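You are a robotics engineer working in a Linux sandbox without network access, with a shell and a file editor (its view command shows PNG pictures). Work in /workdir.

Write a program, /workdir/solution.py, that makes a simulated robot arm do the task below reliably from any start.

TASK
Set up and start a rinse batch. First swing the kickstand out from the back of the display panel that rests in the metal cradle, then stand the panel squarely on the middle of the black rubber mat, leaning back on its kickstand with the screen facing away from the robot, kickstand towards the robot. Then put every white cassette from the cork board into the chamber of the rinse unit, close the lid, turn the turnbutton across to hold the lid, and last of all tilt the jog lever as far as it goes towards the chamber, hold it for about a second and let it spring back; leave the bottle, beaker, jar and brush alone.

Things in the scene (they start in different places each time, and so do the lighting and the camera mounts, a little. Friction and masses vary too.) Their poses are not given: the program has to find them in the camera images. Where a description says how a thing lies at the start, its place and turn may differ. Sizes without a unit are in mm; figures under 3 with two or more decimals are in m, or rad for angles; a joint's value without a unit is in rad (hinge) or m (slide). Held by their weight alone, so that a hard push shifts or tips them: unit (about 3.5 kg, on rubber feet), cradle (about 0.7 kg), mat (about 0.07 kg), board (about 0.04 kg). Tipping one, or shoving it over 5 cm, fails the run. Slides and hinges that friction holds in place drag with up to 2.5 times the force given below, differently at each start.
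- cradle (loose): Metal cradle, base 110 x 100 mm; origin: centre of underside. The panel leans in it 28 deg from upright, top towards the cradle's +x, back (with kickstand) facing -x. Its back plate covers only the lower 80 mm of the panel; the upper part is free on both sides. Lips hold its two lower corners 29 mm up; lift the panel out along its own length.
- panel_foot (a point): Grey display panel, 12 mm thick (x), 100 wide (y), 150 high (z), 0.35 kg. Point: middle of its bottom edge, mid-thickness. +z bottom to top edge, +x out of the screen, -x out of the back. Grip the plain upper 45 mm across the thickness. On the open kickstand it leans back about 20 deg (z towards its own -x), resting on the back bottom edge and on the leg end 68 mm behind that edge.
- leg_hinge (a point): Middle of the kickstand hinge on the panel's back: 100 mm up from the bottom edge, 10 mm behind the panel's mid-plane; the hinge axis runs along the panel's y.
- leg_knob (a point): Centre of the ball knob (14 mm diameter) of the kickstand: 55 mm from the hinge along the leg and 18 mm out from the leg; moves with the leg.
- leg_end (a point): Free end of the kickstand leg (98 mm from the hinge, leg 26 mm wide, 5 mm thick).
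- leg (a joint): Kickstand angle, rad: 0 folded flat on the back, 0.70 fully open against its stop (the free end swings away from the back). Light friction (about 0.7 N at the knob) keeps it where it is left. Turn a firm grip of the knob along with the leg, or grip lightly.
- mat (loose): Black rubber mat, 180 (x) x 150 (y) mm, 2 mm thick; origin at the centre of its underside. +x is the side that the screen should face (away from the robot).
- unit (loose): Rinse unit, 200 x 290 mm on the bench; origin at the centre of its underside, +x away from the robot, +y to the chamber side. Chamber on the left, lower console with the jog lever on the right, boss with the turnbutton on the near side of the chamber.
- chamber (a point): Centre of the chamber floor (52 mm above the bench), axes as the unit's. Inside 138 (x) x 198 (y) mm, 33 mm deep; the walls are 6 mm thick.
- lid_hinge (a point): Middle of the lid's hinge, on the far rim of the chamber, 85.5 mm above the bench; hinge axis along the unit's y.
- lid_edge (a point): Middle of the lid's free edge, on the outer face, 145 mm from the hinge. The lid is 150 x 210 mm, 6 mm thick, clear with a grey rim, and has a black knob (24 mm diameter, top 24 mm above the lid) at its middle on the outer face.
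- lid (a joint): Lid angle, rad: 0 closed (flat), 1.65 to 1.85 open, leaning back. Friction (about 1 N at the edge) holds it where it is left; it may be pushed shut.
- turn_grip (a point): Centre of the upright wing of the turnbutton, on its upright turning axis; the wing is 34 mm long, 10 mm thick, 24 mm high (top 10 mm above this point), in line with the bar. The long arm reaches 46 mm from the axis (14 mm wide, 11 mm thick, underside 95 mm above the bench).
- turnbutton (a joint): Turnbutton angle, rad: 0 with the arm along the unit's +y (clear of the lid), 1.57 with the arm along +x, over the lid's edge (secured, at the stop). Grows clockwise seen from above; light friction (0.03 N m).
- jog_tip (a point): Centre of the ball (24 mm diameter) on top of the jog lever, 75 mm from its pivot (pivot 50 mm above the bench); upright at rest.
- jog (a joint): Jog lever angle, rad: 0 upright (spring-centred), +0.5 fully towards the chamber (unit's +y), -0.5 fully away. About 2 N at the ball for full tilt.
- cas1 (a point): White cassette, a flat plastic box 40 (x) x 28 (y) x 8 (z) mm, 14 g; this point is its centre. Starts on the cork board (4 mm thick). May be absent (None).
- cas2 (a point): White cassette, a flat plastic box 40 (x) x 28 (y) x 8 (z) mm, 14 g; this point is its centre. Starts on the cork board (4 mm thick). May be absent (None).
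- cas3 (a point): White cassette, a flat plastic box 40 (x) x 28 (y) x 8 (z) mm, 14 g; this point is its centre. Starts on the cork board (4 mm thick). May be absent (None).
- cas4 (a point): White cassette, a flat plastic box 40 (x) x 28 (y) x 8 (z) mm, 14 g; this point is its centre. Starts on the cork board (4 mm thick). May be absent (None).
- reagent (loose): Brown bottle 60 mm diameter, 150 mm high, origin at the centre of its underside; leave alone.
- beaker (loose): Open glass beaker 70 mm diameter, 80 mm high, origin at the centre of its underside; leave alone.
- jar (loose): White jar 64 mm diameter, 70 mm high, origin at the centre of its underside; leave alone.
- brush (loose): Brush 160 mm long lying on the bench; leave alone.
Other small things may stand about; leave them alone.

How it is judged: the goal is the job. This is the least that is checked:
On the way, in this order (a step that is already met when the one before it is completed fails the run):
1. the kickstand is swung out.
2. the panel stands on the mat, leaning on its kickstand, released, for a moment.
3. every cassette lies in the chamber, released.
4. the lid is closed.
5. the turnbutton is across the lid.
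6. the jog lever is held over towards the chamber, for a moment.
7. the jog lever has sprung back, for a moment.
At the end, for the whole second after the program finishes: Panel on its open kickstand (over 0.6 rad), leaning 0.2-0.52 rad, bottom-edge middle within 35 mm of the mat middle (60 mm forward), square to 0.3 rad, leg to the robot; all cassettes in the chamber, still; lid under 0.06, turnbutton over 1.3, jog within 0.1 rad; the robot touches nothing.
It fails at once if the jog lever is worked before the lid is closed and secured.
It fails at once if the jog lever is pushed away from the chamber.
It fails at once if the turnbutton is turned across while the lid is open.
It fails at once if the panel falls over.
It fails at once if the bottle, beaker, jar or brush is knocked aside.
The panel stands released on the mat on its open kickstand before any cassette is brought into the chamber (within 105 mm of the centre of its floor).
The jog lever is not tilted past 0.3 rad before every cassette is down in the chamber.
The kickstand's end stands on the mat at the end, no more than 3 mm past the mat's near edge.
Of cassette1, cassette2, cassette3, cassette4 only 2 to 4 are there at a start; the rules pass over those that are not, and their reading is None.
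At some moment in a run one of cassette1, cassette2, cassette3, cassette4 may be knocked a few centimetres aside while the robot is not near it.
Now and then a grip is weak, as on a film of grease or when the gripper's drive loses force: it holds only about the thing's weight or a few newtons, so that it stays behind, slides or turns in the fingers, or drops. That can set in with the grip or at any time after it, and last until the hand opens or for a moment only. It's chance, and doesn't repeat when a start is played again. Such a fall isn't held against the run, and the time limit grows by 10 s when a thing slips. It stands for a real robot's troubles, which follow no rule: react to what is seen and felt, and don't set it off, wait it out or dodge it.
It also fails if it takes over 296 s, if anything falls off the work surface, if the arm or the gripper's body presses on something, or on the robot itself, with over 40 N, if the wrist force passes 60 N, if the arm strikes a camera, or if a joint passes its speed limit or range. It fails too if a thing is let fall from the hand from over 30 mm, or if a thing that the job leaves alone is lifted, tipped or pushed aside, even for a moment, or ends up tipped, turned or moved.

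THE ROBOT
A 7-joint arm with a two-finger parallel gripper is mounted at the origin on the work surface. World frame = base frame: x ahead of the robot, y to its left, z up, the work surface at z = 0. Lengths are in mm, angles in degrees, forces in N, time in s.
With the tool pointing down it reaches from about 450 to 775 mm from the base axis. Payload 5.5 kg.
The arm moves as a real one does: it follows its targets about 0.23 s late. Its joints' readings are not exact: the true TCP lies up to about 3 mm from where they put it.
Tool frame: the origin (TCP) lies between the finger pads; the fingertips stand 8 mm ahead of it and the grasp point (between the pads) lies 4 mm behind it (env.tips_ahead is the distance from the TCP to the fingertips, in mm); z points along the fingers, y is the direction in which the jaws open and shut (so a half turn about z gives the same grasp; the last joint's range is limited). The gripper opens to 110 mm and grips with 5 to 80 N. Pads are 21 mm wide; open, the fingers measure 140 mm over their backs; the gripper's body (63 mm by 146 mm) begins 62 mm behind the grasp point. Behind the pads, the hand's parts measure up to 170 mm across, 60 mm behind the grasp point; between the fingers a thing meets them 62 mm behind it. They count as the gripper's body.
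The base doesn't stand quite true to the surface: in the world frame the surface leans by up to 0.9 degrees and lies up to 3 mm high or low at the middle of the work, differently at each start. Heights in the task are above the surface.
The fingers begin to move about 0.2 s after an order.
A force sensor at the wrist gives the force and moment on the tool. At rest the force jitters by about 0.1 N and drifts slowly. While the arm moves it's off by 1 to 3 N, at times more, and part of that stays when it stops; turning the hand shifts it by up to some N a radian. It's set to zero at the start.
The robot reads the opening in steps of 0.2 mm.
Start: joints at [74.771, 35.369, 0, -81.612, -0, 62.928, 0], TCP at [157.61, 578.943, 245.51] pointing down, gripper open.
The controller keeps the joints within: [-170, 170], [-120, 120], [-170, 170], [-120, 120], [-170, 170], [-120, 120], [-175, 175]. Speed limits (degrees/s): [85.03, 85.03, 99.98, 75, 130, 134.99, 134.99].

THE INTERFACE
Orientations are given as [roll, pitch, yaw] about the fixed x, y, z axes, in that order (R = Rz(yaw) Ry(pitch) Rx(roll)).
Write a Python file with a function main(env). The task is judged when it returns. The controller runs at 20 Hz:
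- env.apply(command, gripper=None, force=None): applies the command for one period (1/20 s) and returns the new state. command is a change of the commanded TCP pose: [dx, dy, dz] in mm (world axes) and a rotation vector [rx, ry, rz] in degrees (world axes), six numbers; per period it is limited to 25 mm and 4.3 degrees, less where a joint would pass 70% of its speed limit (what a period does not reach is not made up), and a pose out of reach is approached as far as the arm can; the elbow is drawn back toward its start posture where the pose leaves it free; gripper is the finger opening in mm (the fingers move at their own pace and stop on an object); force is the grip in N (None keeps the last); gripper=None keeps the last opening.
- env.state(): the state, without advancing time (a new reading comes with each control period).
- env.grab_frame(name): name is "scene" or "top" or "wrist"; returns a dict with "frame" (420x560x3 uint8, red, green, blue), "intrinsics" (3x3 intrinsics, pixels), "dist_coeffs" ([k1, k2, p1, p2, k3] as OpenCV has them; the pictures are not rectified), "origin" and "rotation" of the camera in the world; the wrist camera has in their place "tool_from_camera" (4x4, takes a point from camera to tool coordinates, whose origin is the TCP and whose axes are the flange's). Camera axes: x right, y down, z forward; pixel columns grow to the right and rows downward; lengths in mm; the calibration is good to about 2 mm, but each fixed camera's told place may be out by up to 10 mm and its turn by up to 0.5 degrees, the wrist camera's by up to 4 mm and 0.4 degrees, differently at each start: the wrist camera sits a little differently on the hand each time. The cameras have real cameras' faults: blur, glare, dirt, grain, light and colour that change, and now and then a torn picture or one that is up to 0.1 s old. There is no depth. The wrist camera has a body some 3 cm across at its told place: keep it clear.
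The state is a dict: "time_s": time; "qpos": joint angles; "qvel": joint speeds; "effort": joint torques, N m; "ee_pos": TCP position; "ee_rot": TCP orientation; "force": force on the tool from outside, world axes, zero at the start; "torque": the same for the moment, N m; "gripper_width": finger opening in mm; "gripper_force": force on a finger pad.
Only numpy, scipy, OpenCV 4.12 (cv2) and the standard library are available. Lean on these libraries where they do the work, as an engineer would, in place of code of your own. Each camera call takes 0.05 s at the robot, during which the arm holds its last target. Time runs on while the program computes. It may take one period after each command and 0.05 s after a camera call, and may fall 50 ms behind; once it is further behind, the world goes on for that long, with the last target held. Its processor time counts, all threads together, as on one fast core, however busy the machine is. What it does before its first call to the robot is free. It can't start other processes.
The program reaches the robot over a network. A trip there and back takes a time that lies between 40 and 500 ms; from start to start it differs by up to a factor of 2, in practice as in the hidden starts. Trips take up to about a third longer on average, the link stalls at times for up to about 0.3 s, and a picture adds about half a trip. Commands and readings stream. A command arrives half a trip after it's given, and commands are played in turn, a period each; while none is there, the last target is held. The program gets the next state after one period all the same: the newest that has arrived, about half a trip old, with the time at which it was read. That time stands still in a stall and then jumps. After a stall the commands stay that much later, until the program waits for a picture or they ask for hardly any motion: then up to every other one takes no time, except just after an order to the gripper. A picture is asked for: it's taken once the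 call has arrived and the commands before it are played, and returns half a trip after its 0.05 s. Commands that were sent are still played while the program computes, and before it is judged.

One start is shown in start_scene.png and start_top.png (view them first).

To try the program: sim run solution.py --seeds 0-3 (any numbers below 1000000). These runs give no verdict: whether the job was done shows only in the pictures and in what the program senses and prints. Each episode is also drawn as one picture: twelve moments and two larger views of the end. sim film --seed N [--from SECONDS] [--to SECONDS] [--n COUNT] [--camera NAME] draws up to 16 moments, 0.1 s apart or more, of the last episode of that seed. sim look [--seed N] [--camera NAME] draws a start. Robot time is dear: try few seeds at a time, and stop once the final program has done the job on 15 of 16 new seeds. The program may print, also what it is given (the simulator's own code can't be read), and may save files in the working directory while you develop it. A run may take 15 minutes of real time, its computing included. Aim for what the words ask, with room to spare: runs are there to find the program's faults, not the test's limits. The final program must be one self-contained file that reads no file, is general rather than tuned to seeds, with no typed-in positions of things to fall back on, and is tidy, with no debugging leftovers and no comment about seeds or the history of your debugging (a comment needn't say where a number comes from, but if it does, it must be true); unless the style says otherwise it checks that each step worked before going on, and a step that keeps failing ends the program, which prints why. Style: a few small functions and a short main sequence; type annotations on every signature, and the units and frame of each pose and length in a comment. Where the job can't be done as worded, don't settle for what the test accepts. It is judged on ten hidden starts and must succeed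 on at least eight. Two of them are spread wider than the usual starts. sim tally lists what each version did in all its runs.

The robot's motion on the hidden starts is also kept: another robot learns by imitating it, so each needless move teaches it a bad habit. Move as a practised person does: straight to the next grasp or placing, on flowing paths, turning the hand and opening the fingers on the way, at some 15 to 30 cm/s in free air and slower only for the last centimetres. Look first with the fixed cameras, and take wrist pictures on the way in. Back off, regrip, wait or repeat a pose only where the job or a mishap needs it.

View /workdir/start_scene.png

View /workdir/start_top.png

```bash
cd /workdir; ls -la; sim --help; sim run --help; sim look --help; sim film --help; nproc; python3 -c "import cv2,scipy,numpy;print(cv2.__version__,scipy.__version__,numpy.__version__)"; pip list 2>/dev/null
```

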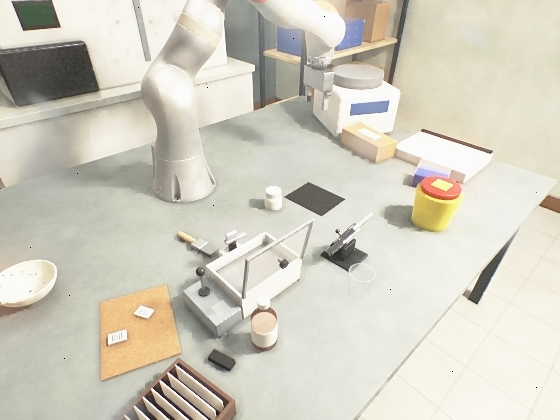

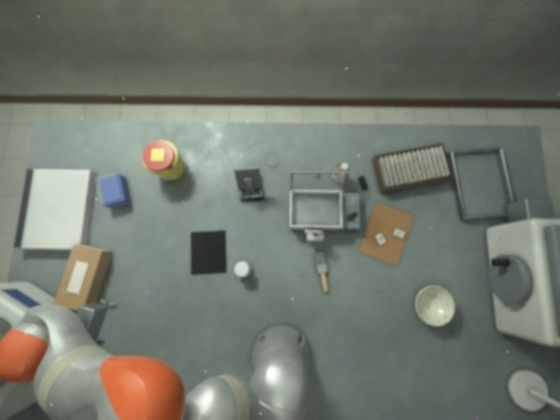

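```text
total 568
drwxr-xr-x  3 agent agent   4096 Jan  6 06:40 .
drwxr-xr-x 23 root  root    4096 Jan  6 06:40 ..
drwxr-xr-x  2 agent agent   4096 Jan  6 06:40 pics
-rw-r--r--  1 agent agent 297436 Jan  1  1970 start_scene.png
-rw-r--r--  1 agent agent 266531 Jan  1  1970 start_top.png
usage: sim [-h] {run,look,film,tally} ...

positional arguments:
  {run,look,film,tally}

options:
  -h, --help            show this help message and exit
usage: sim run [-h] [--seeds SEEDS] [--film] program

positional arguments:
  program

options:
  -h, --help     show this help message and exit
  --seeds SEEDS
  --film
usage: sim look [-h] [--seed SEED] [--camera CAMERA]

options:
  -h, --help       show this help message and exit
  --seed SEED
  --camera CAMERA
usage: sim film [-h] [--seed SEED] [--from START] [--to STOP] [--n N]
                [--camera CAMERA]

options:
  -h, --help       show this help message and exit
  --seed SEED
  --from START
  --to STOP
  --n N
  --camera CAMERA
4
4.12.0 1.16.1 2.3.5
```

```bash
cd /workdir; mkdir -p d; cat > p0.py <<'E'
import numpy as np, pickle, time, os
def main(env):
    out={}
    s=env.state(); print(s, env.tips_ahead, [a for a in dir(env) if not a.startswith('_')])
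    for n in ['top','scene','wrist']:
        f=env.grab_frame(n); out[n]=f
        print(n,{k:v for k,v in f.items() if k!='frame'}, env.state()['time_s'])
    out['state']=s
    i=0
    while os.path.exists(f'd/s{i}.pkl'): i+=1
    pickle.dump(out,open(f'd/s{i}.pkl','wb'))
E
time sim run p0.py --seeds 0-0; ls pics d; sim look --seed 1; ls pics
```

```text
seed 0: ran (1.68 s)
  peaks (forces smoothed over 0.04 s; joint_speed as a share of its limit): {'wrist_N': 0.05, 'joint_speed': 0.0}
  printed:
    {'time_s': 0.0, 'qpos': array([ 7.47696353e+01,  3.53679361e+01,  2.59570266e-03, -8.16115605e+01,
           -7.74563890e-07,  6.29244347e+01,  2.55650883e-03]), 'qvel': array([-0.21778657, -0.10101516, -0.17530457, -0.0279192 ,  0.10531171,
            0.32094305,  0.04555829]), 'effort': array([-1.75322405e-01, -6.02753042e+01, -6.07721717e-01,  2.45787688e+01,
           -6.55914146e-01,  3.21811887e-02,  1.26267035e-02]), 'ee_pos': array([157.6055075 , 578.96776432, 245.52151396]), 'ee_rot': array([ 1.79998494e+02,  9.60686655e-02, -1.05230807e+02]), 'force': array([0., 0., 0.]), 'torque': array([-0.00146493, -0.00094757, -0.00220349]), 'gripper_force': 0.0, 'gripper_width': 110.432} 8.0 ['Unreachable', 'apply', 'grab_frame', 'state', 'tips_ahead']
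    top {'intrinsics': array([[304.71      ,   0.        , 283.58333333],
           [  0.        , 304.71      , 213.18666667],
           [  0.        ,   0.        ,   1.        ]]), 'dist_coeffs': array([0., 0., 0., 0., 0.]), 'origin': array([ 362.07554084,  -32.82699571, 1280.35823581]), 'rotation': array([-170.41434614,    0.39191925,  -90.58163811])} 0.1083
    scene {'intrinsics': array([[354.9   ,   0.    , 281.5125],
           [  0.    , 354.9   , 221.6625],
           [  0.    ,   0.    ,   1.    ]]), 'dist_coeffs': array([0.028, 0.   , 0.   , 0.   , 0.   ]), 'origin': array([1099.15375811, -567.30156262,  789.78366892]), 'rotation': array([-128.89961532,   -0.47970898,   45.7166259 ])} 0.2333
    wrist {'intrinsics': array([[343.595  ,   0.     , 286.42125],
           [  0.     , 343.1575 , 212.9825 ],
           [  0.     ,   0.     ,   1.     ]]), 'dist_coeffs': array([-5.493e-02,  6.111e-02, -2.000e-05,  1.050e-03, -2.057e-02]), 'tool_from_camera': array([[ 6.90293589e-04,  9.62627471e-01,  2.70828130e-01,
            -6.71574894e+01],
           [-9.99998781e-01,  1.04379438e-03, -1.16122500e-03,
             6.40042013e+00],
           [-1.40051597e-03, -2.70826998e-01,  9.62627018e-01,
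            -1.29444530e+02],
           [ 0.00000000e+00,  0.00000000e+00,  0.00000000e+00,
             1.00000000e+00]])} 0.3583
1 run
d:
s0.pkl

pics:
picture: /workdir/pics/look_1.png
look_1.png

real	0m4.750s
user	0m0.023s
sys	0m0.008s
```

```bash
cd /workdir; time sim run p0.py --seeds 1-11 | grep -v '^  *[\[0-9-]' | cut -c1-150 | head -40; ls pics d; sim tally
```

View /workdir/pics/look_1.png

```text
seed 1: ran (1.75 s)
  peaks (forces smoothed over 0.04 s; joint_speed as a share of its limit): {'wrist_N': 0.05, 'joint_speed': 0.0}
  printed:
    {'time_s': 0.0, 'qpos': array([ 7.47712719e+01,  3.53694425e+01,  3.07215012e-04, -8.16132033e+01,
    top {'intrinsics': array([[304.71      ,   0.        , 283.58333333],
    scene {'intrinsics': array([[354.9   ,   0.    , 281.5125],
    wrist {'intrinsics': array([[343.595  ,   0.     , 286.42125],
seed 2: ran (1.85 s)
  peaks (forces smoothed over 0.04 s; joint_speed as a share of its limit): {'wrist_N': 0.03, 'joint_speed': 0.0}
  printed:
    {'time_s': 0.0, 'qpos': array([ 7.47734996e+01,  3.53694990e+01,  1.36890189e-03, -8.16117180e+01,
    top {'intrinsics': array([[304.71      ,   0.        , 283.58333333],
    scene {'intrinsics': array([[354.9   ,   0.    , 281.5125],
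    wrist {'intrinsics': array([[343.595  ,   0.     , 286.42125],
seed 3: ran (1.75 s)
  peaks (forces smoothed over 0.04 s; joint_speed as a share of its limit): {'wrist_N': 0.03, 'joint_speed': 0.0}
  printed:
    {'time_s': 0.0, 'qpos': array([ 7.47718991e+01,  3.53692050e+01, -2.74795085e-04, -8.16119062e+01,
    top {'intrinsics': array([[304.71      ,   0.        , 283.58333333],
    scene {'intrinsics': array([[354.9   ,   0.    , 281.5125],
    wrist {'intrinsics': array([[343.595  ,   0.     , 286.42125],
seed 4: ran (1.79 s)
  peaks (forces smoothed over 0.04 s; joint_speed as a share of its limit): {'wrist_N': 0.04, 'joint_speed': 0.0}
  printed:
    {'time_s': 0.0, 'qpos': array([ 7.47716653e+01,  3.53695149e+01,  9.02009576e-04, -8.16105908e+01,
    top {'intrinsics': array([[304.71      ,   0.        , 283.58333333],
    scene {'intrinsics': array([[354.9   ,   0.    , 281.5125],
    wrist {'intrinsics': array([[343.595  ,   0.     , 286.42125],
seed 5: ran (1.95 s)
  peaks (forces smoothed over 0.04 s; joint_speed as a share of its limit): {'wrist_N': 0.03, 'joint_speed': 0.0}
  printed:
    {'time_s': 0.0, 'qpos': array([ 7.47720226e+01,  3.53677718e+01,  4.74019749e-04, -8.16144112e+01,
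    top {'intrinsics': array([[304.71      ,   0.        , 283.58333333],
    scene {'intrinsics': array([[354.9   ,   0.    , 281.5125],
    wrist {'intrinsics': array([[343.595  ,   0.     , 286.42125],
seed 6: ran (1.72 s)
  peaks (forces smoothed over 0.04 s; joint_speed as a share of its limit): {'wrist_N': 0.02, 'joint_speed': 0.0}
  printed:
    {'time_s': 0.0, 'qpos': array([ 7.47694856e+01,  3.53674996e+01,  4.14461927e-04, -8.16126057e+01,
    top {'intrinsics': array([[304.71      ,   0.        , 283.58333333],
d:
s0.pkl
s1.pkl
s10.pkl
s11.pkl
s2.pkl
s3.pkl
s4.pkl
s5.pkl
s6.pkl
s7.pkl
s8.pkl
s9.pkl

pics:
look_1.png
version 1, p0.py: 12 runs, on seeds 0-11; peak wrist force 0 N, highest fall 0 mm, largest shift of a thing to be left alone 0 mm
The program as it stands hasn't run.

real	0m17.408s
user	0m0.048s
sys	0m0.000s
```

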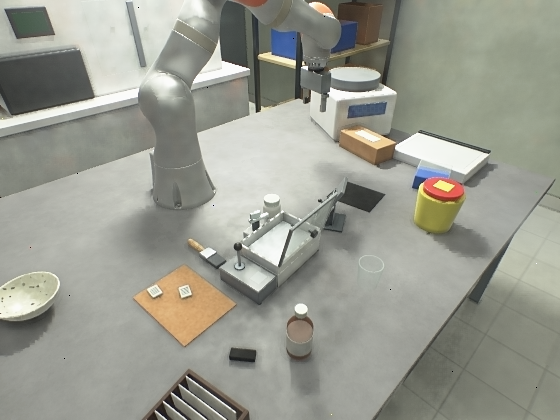

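```bash
cd /workdir; cat > m.py <<'E'
import pickle,cv2,numpy as np
D=[pickle.load(open(f'd/s{i}.pkl','rb')) for i in range(12)]
def mont(ims,c):
    return np.vstack([np.hstack(ims[i:i+c]) for i in range(0,len(ims),c)])
cv2.imwrite('pics/tops.png',mont([cv2.resize(d['top']['frame'][110:330,140:460,::-1],None,fx=2,fy=2,interpolation=cv2.INTER_CUBIC) for d in D],3))
cv2.imwrite('pics/scenes.png',mont([cv2.resize(d['scene']['frame'][150:400,60:460,::-1],None,fx=1.6,fy=1.6,interpolation=cv2.INTER_CUBIC) for d in D],3))
cv2.imwrite('pics/wr.png',mont([d['wrist']['frame'][:,:,::-1] for d in D[:4]],2))
for d in D: print(d['top']['origin'].round(),d['top']['rotation'].round(1),d['scene']['origin'].round(),d['scene']['rotation'].round(1),d['wrist']['tool_from_camera'][:3,3].round(1))
E
python3 m.py
```

View /workdir/pics/tops.png

View /workdir/pics/scenes.png

View /workdir/pics/wr.png

```text
[ 362.  -33. 1280.] [-170.4    0.4  -90.6] [1099. -567.  790.] [-128.9   -0.5   45.7] [ -67.2    6.4 -129.4]
[ 355.   -9. 1299.] [-170.7    0.3  -91.2] [1113. -583.  745.] [-1.267e+02  1.000e-01  4.470e+01] [ -67.2    6.4 -129.4]
[ 347.  -17. 1300.] [-171.     0.5  -88.7] [1106. -569.  779.] [-129.7   -0.5   46.1] [ -67.2    6.4 -129.4]
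[ 350.   -9. 1307.] [-170.    -0.9  -89.4] [1114. -558.  768.] [-128.9    0.5   46.2] [ -67.2    6.4 -129.4]
[ 353.  -20. 1300.] [-170.2    0.8  -89.4] [1121. -540.  778.] [-127.4    1.2   46.7] [ -67.2    6.4 -129.4]
[ 353.  -17. 1285.] [-170.6   -0.2  -91.1] [1108. -581.  769.] [-128.1   -1.2   45.6] [ -67.2    6.4 -129.4]
[ 327.  -37. 1280.] [-169.     1.4  -88.2] [1085. -582.  750.] [-127.8    0.6   43.5] [ -67.2    6.4 -129.4]
[ 391.  -29. 1295.] [-171.8   -0.   -89.3] [1110. -567.  779.] [-128.1   -0.    45.2] [ -67.2    6.4 -129.4]
[ 378.   -4. 1297.] [-171.6   -1.8  -88.7] [1137. -559.  748.] [-126.7    0.9   47.7] [ -67.2    6.4 -129.4]
[ 367.   -3. 1303.] [-170.4   -0.4  -91.6] [1112. -547.  759.] [-127.3    0.2   45.3] [ -67.2    6.4 -129.4]
[ 339.  -13. 1304.] [-170.1    0.6  -90.3] [1088. -539.  777.] [-1.296e+02  1.000e-01  4.720e+01] [ -67.2    6.4 -129.4]
[ 392.  -29. 1309.] [-173.2   -0.   -88.6] [1110. -556.  768.] [-128.9   -0.2   44.3] [ -67.2    6.4 -129.4]
```

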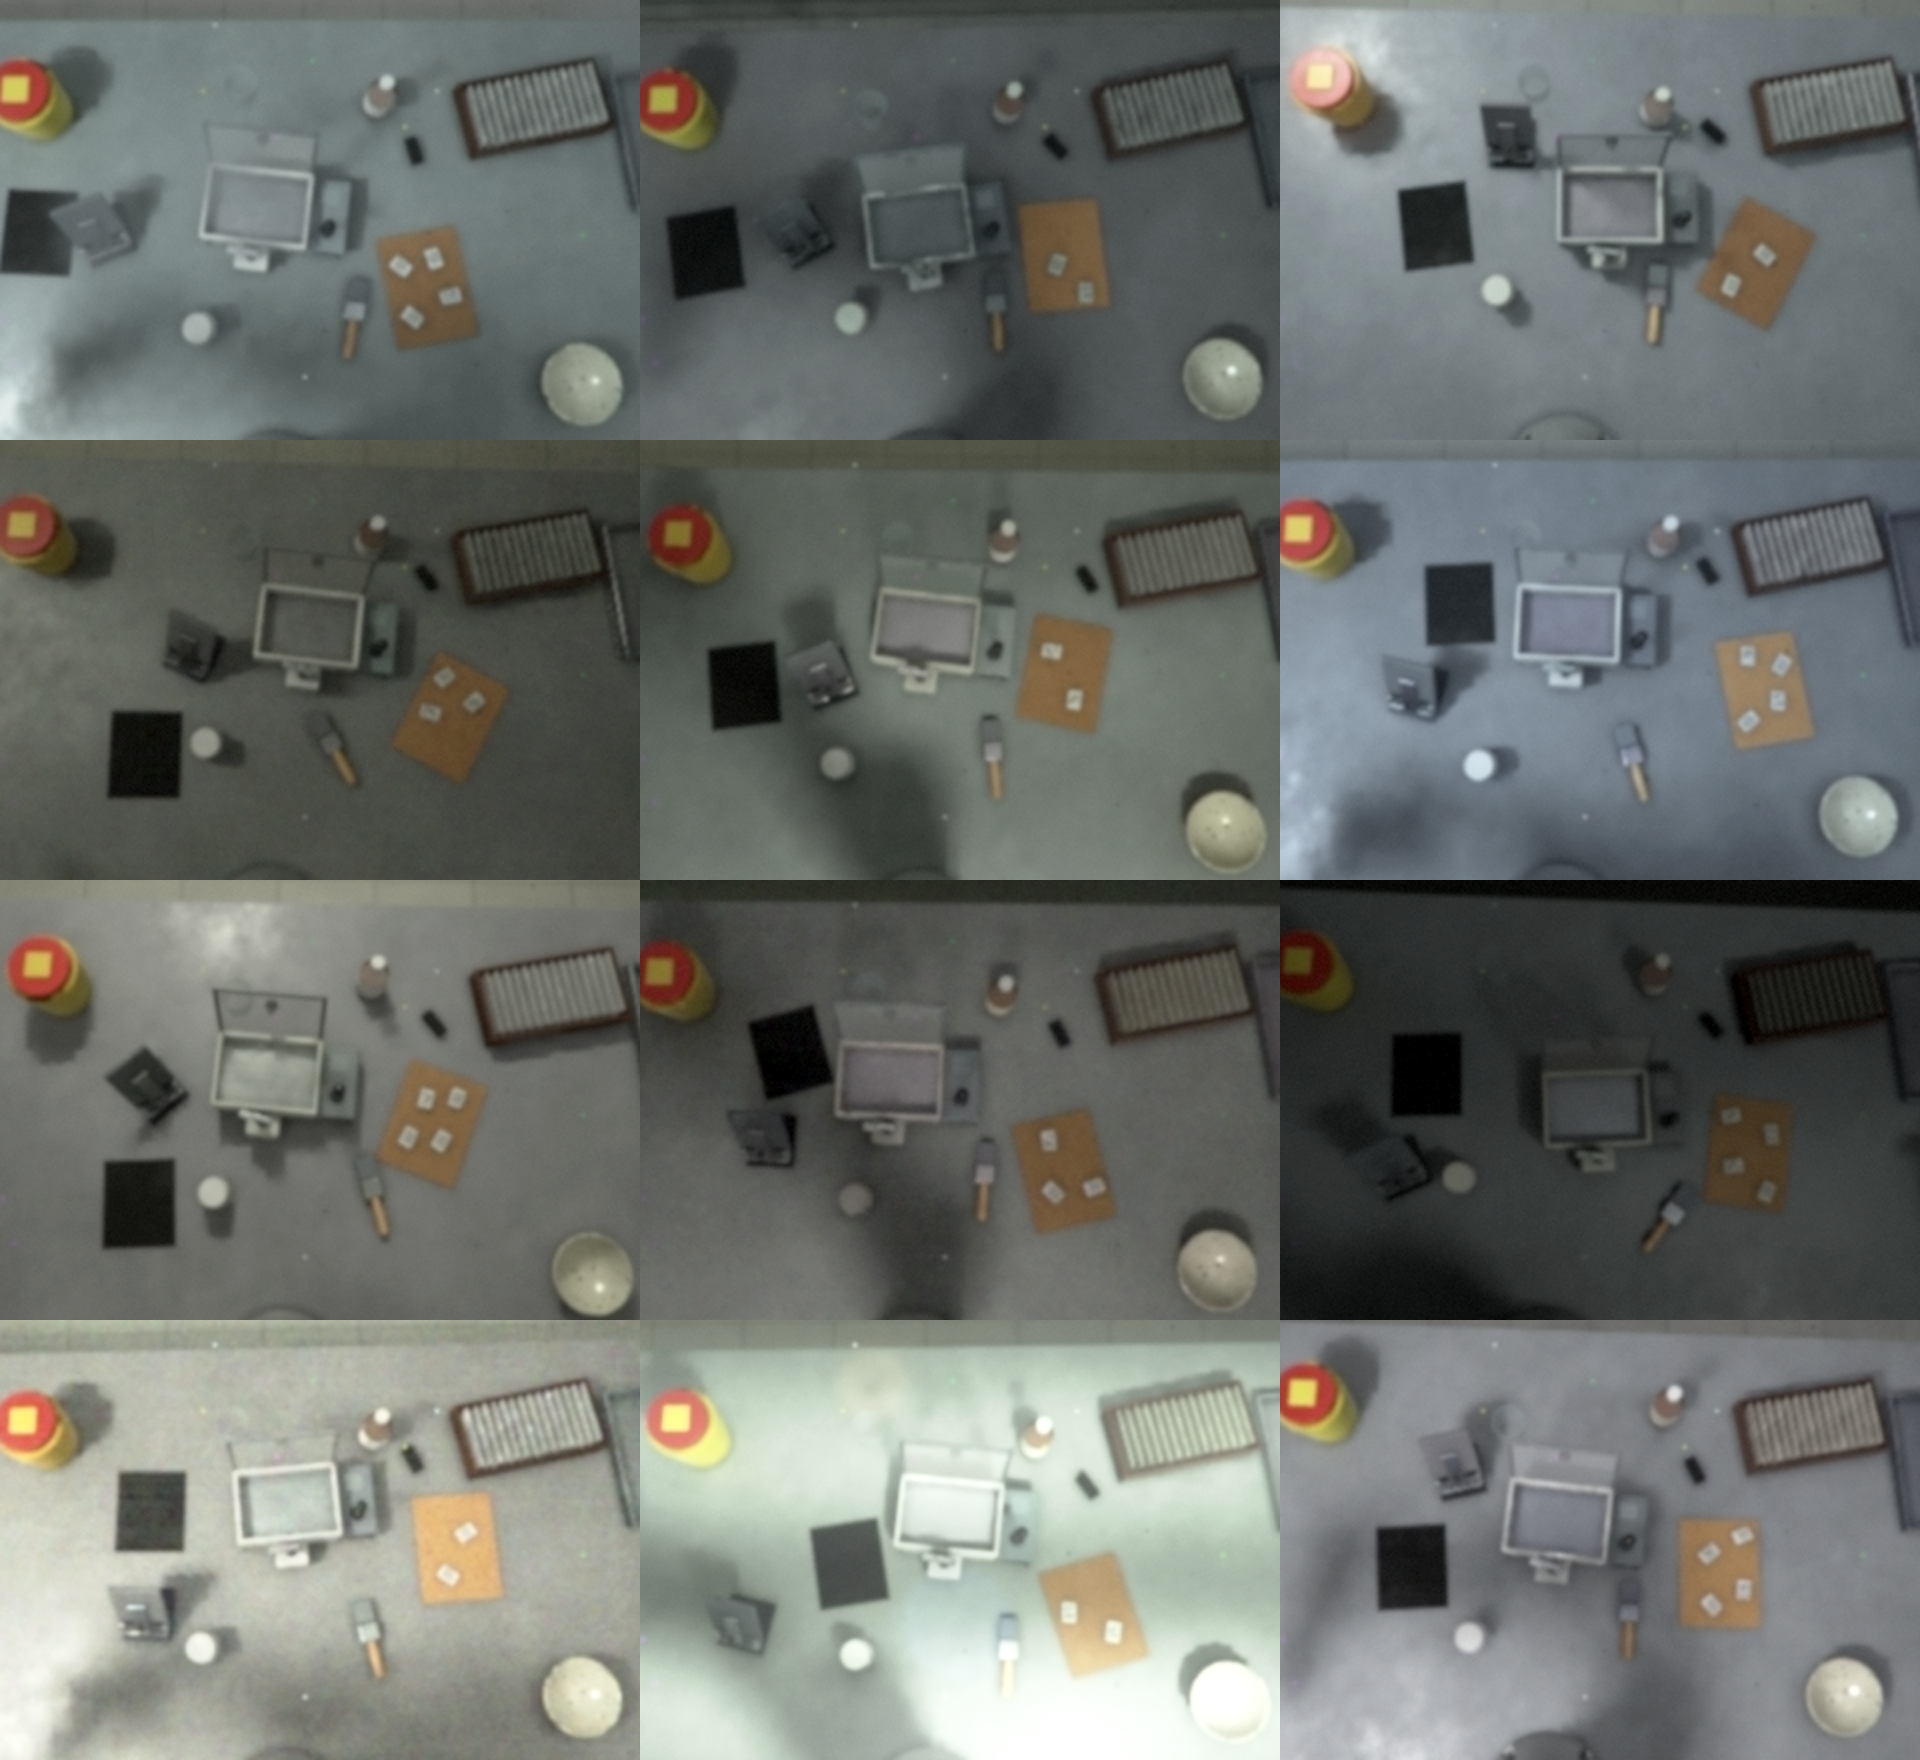

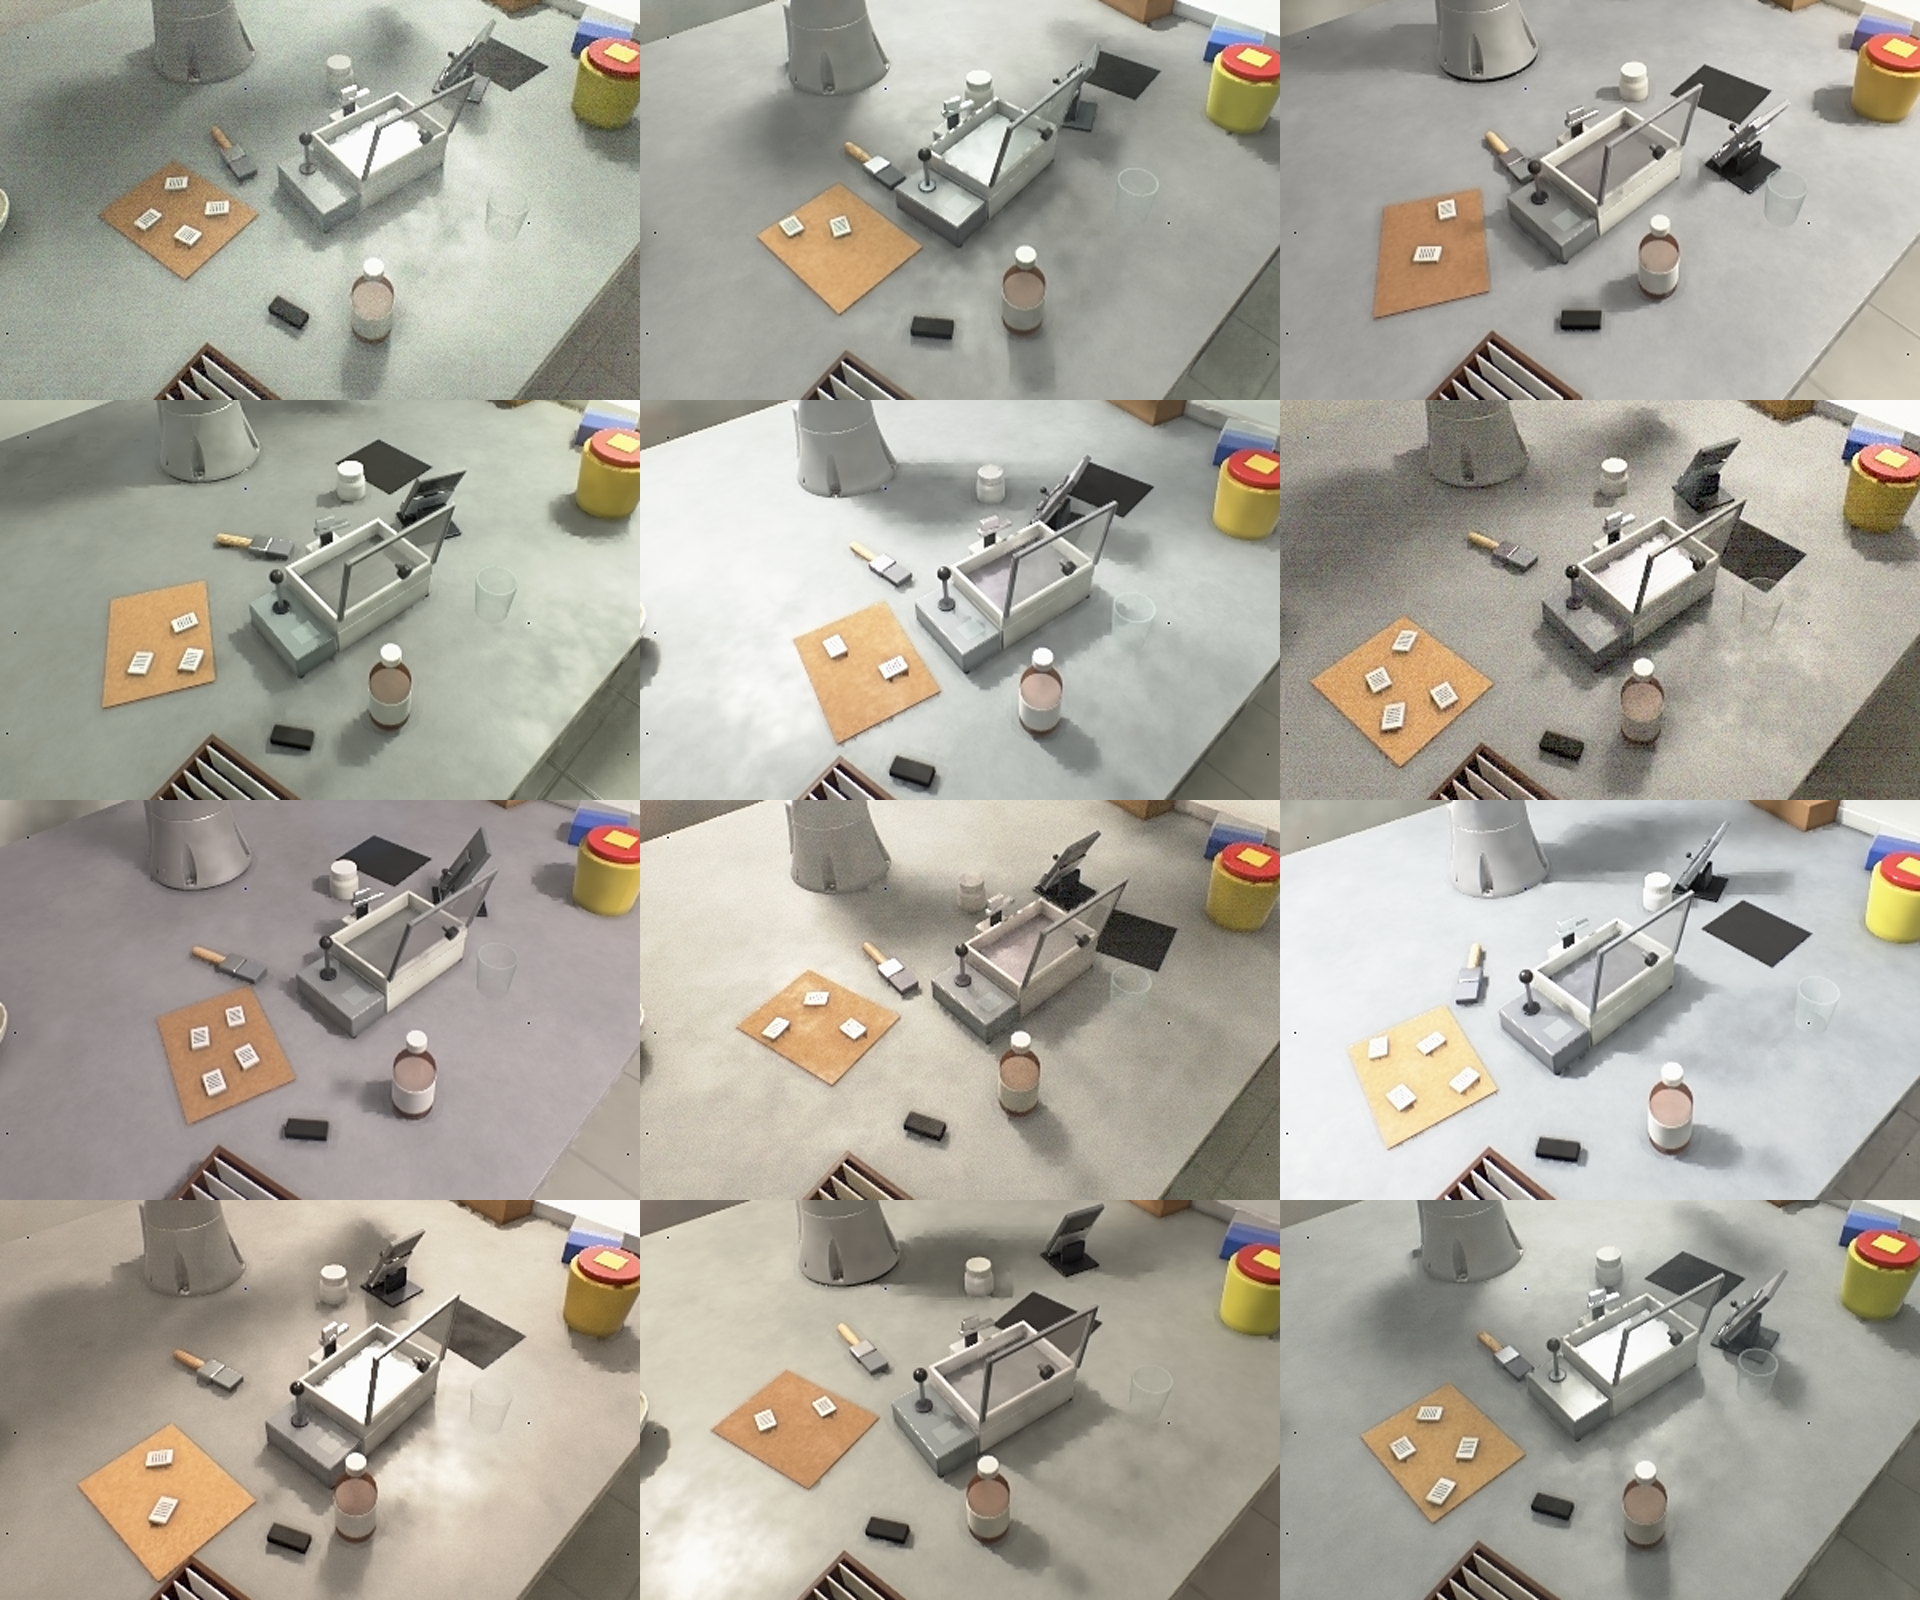

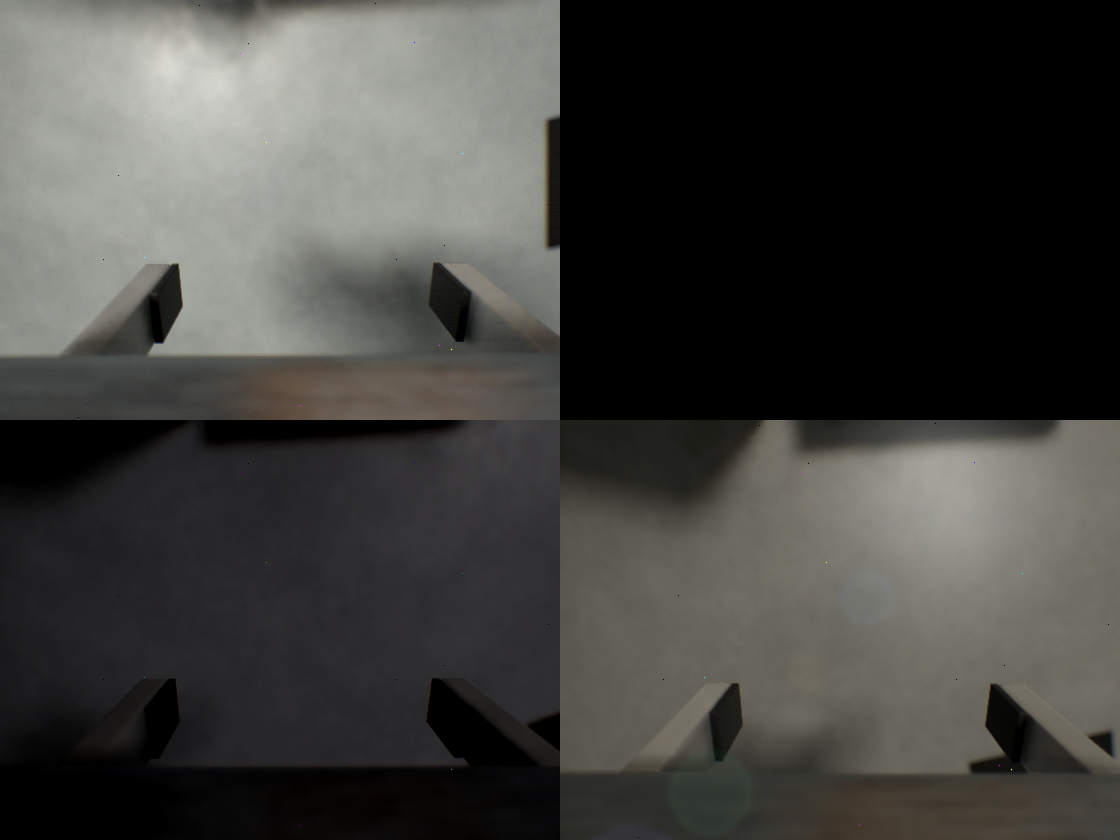

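```bash
cd /workdir; cat > m2.py <<'E'
import pickle,cv2,numpy as np
from scipy.spatial.transform import Rotation as Ro
D=[pickle.load(open(f'd/s{i}.pkl','rb')) for i in range(12)]
def mont(ims,c):
    return np.vstack([np.hstack(ims[i:i+c]) for i in range(0,len(ims),c)])
def ortho(f,z,s=1.6):
    xs=np.arange(900,200,-s);ys=np.arange(600,-500,-s)
    X,Y=np.meshgrid(xs,ys,indexing='ij');P=np.stack([X,Y,X*0+z],-1)
    R=Ro.from_euler('xyz',f['rotation'],degrees=True).as_matrix()
    C=(P-f['origin'])@R;K=f['intrinsics']
    u=C[...,0]/C[...,2]*K[0,0]+K[0,2];v=C[...,1]/C[...,2]*K[1,1]+K[1,2]
    im=cv2.remap(f['frame'][:,:,::-1].copy(),u.astype('f4'),v.astype('f4'),cv2.INTER_CUBIC)
    im=np.clip(im*(130/np.median(im)),0,255).astype('u1')
    for x in range(300,900,100):
        for y in range(-400,600,100): cv2.circle(im,(int((600-y)/s),int((900-x)/s)),2 if y else 4,(0,0,255),-1)
    return im
cv2.imwrite('pics/tops.png',mont([ortho(d['top'],0) for d in D],3))
for d in D: print(d['wrist']['frame'].mean().round(1),d['wrist']['frame'].max(),np.median(d['top']['frame']),np.median(d['scene']['frame']))
cv2.imwrite('pics/z.png',mont([cv2.resize(D[i]['scene']['frame'][y:y+90,x:x+90,::-1],None,fx=6,fy=6,interpolation=cv2.INTER_CUBIC) for i,x,y in [(2,305,195),(9,265,155),(8,285,150),(11,305,180),(2,205,190),(8,190,210)]],3))
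E
python3 m2.py
```

View /workdir/pics/tops.png

View /workdir/pics/z.png

```text
134.7 255 115.0 148.0
0.0 20 84.0 154.0
30.2 120 105.0 160.0
89.8 247 70.0 151.0
93.4 255 86.0 160.0
0.0 16 113.0 145.0
47.5 176 99.0 146.0
101.6 235 86.0 151.0
87.2 255 32.0 197.0
94.0 216 157.0 152.0
101.0 255 162.0 139.0
103.3 237 124.0 149.0
```

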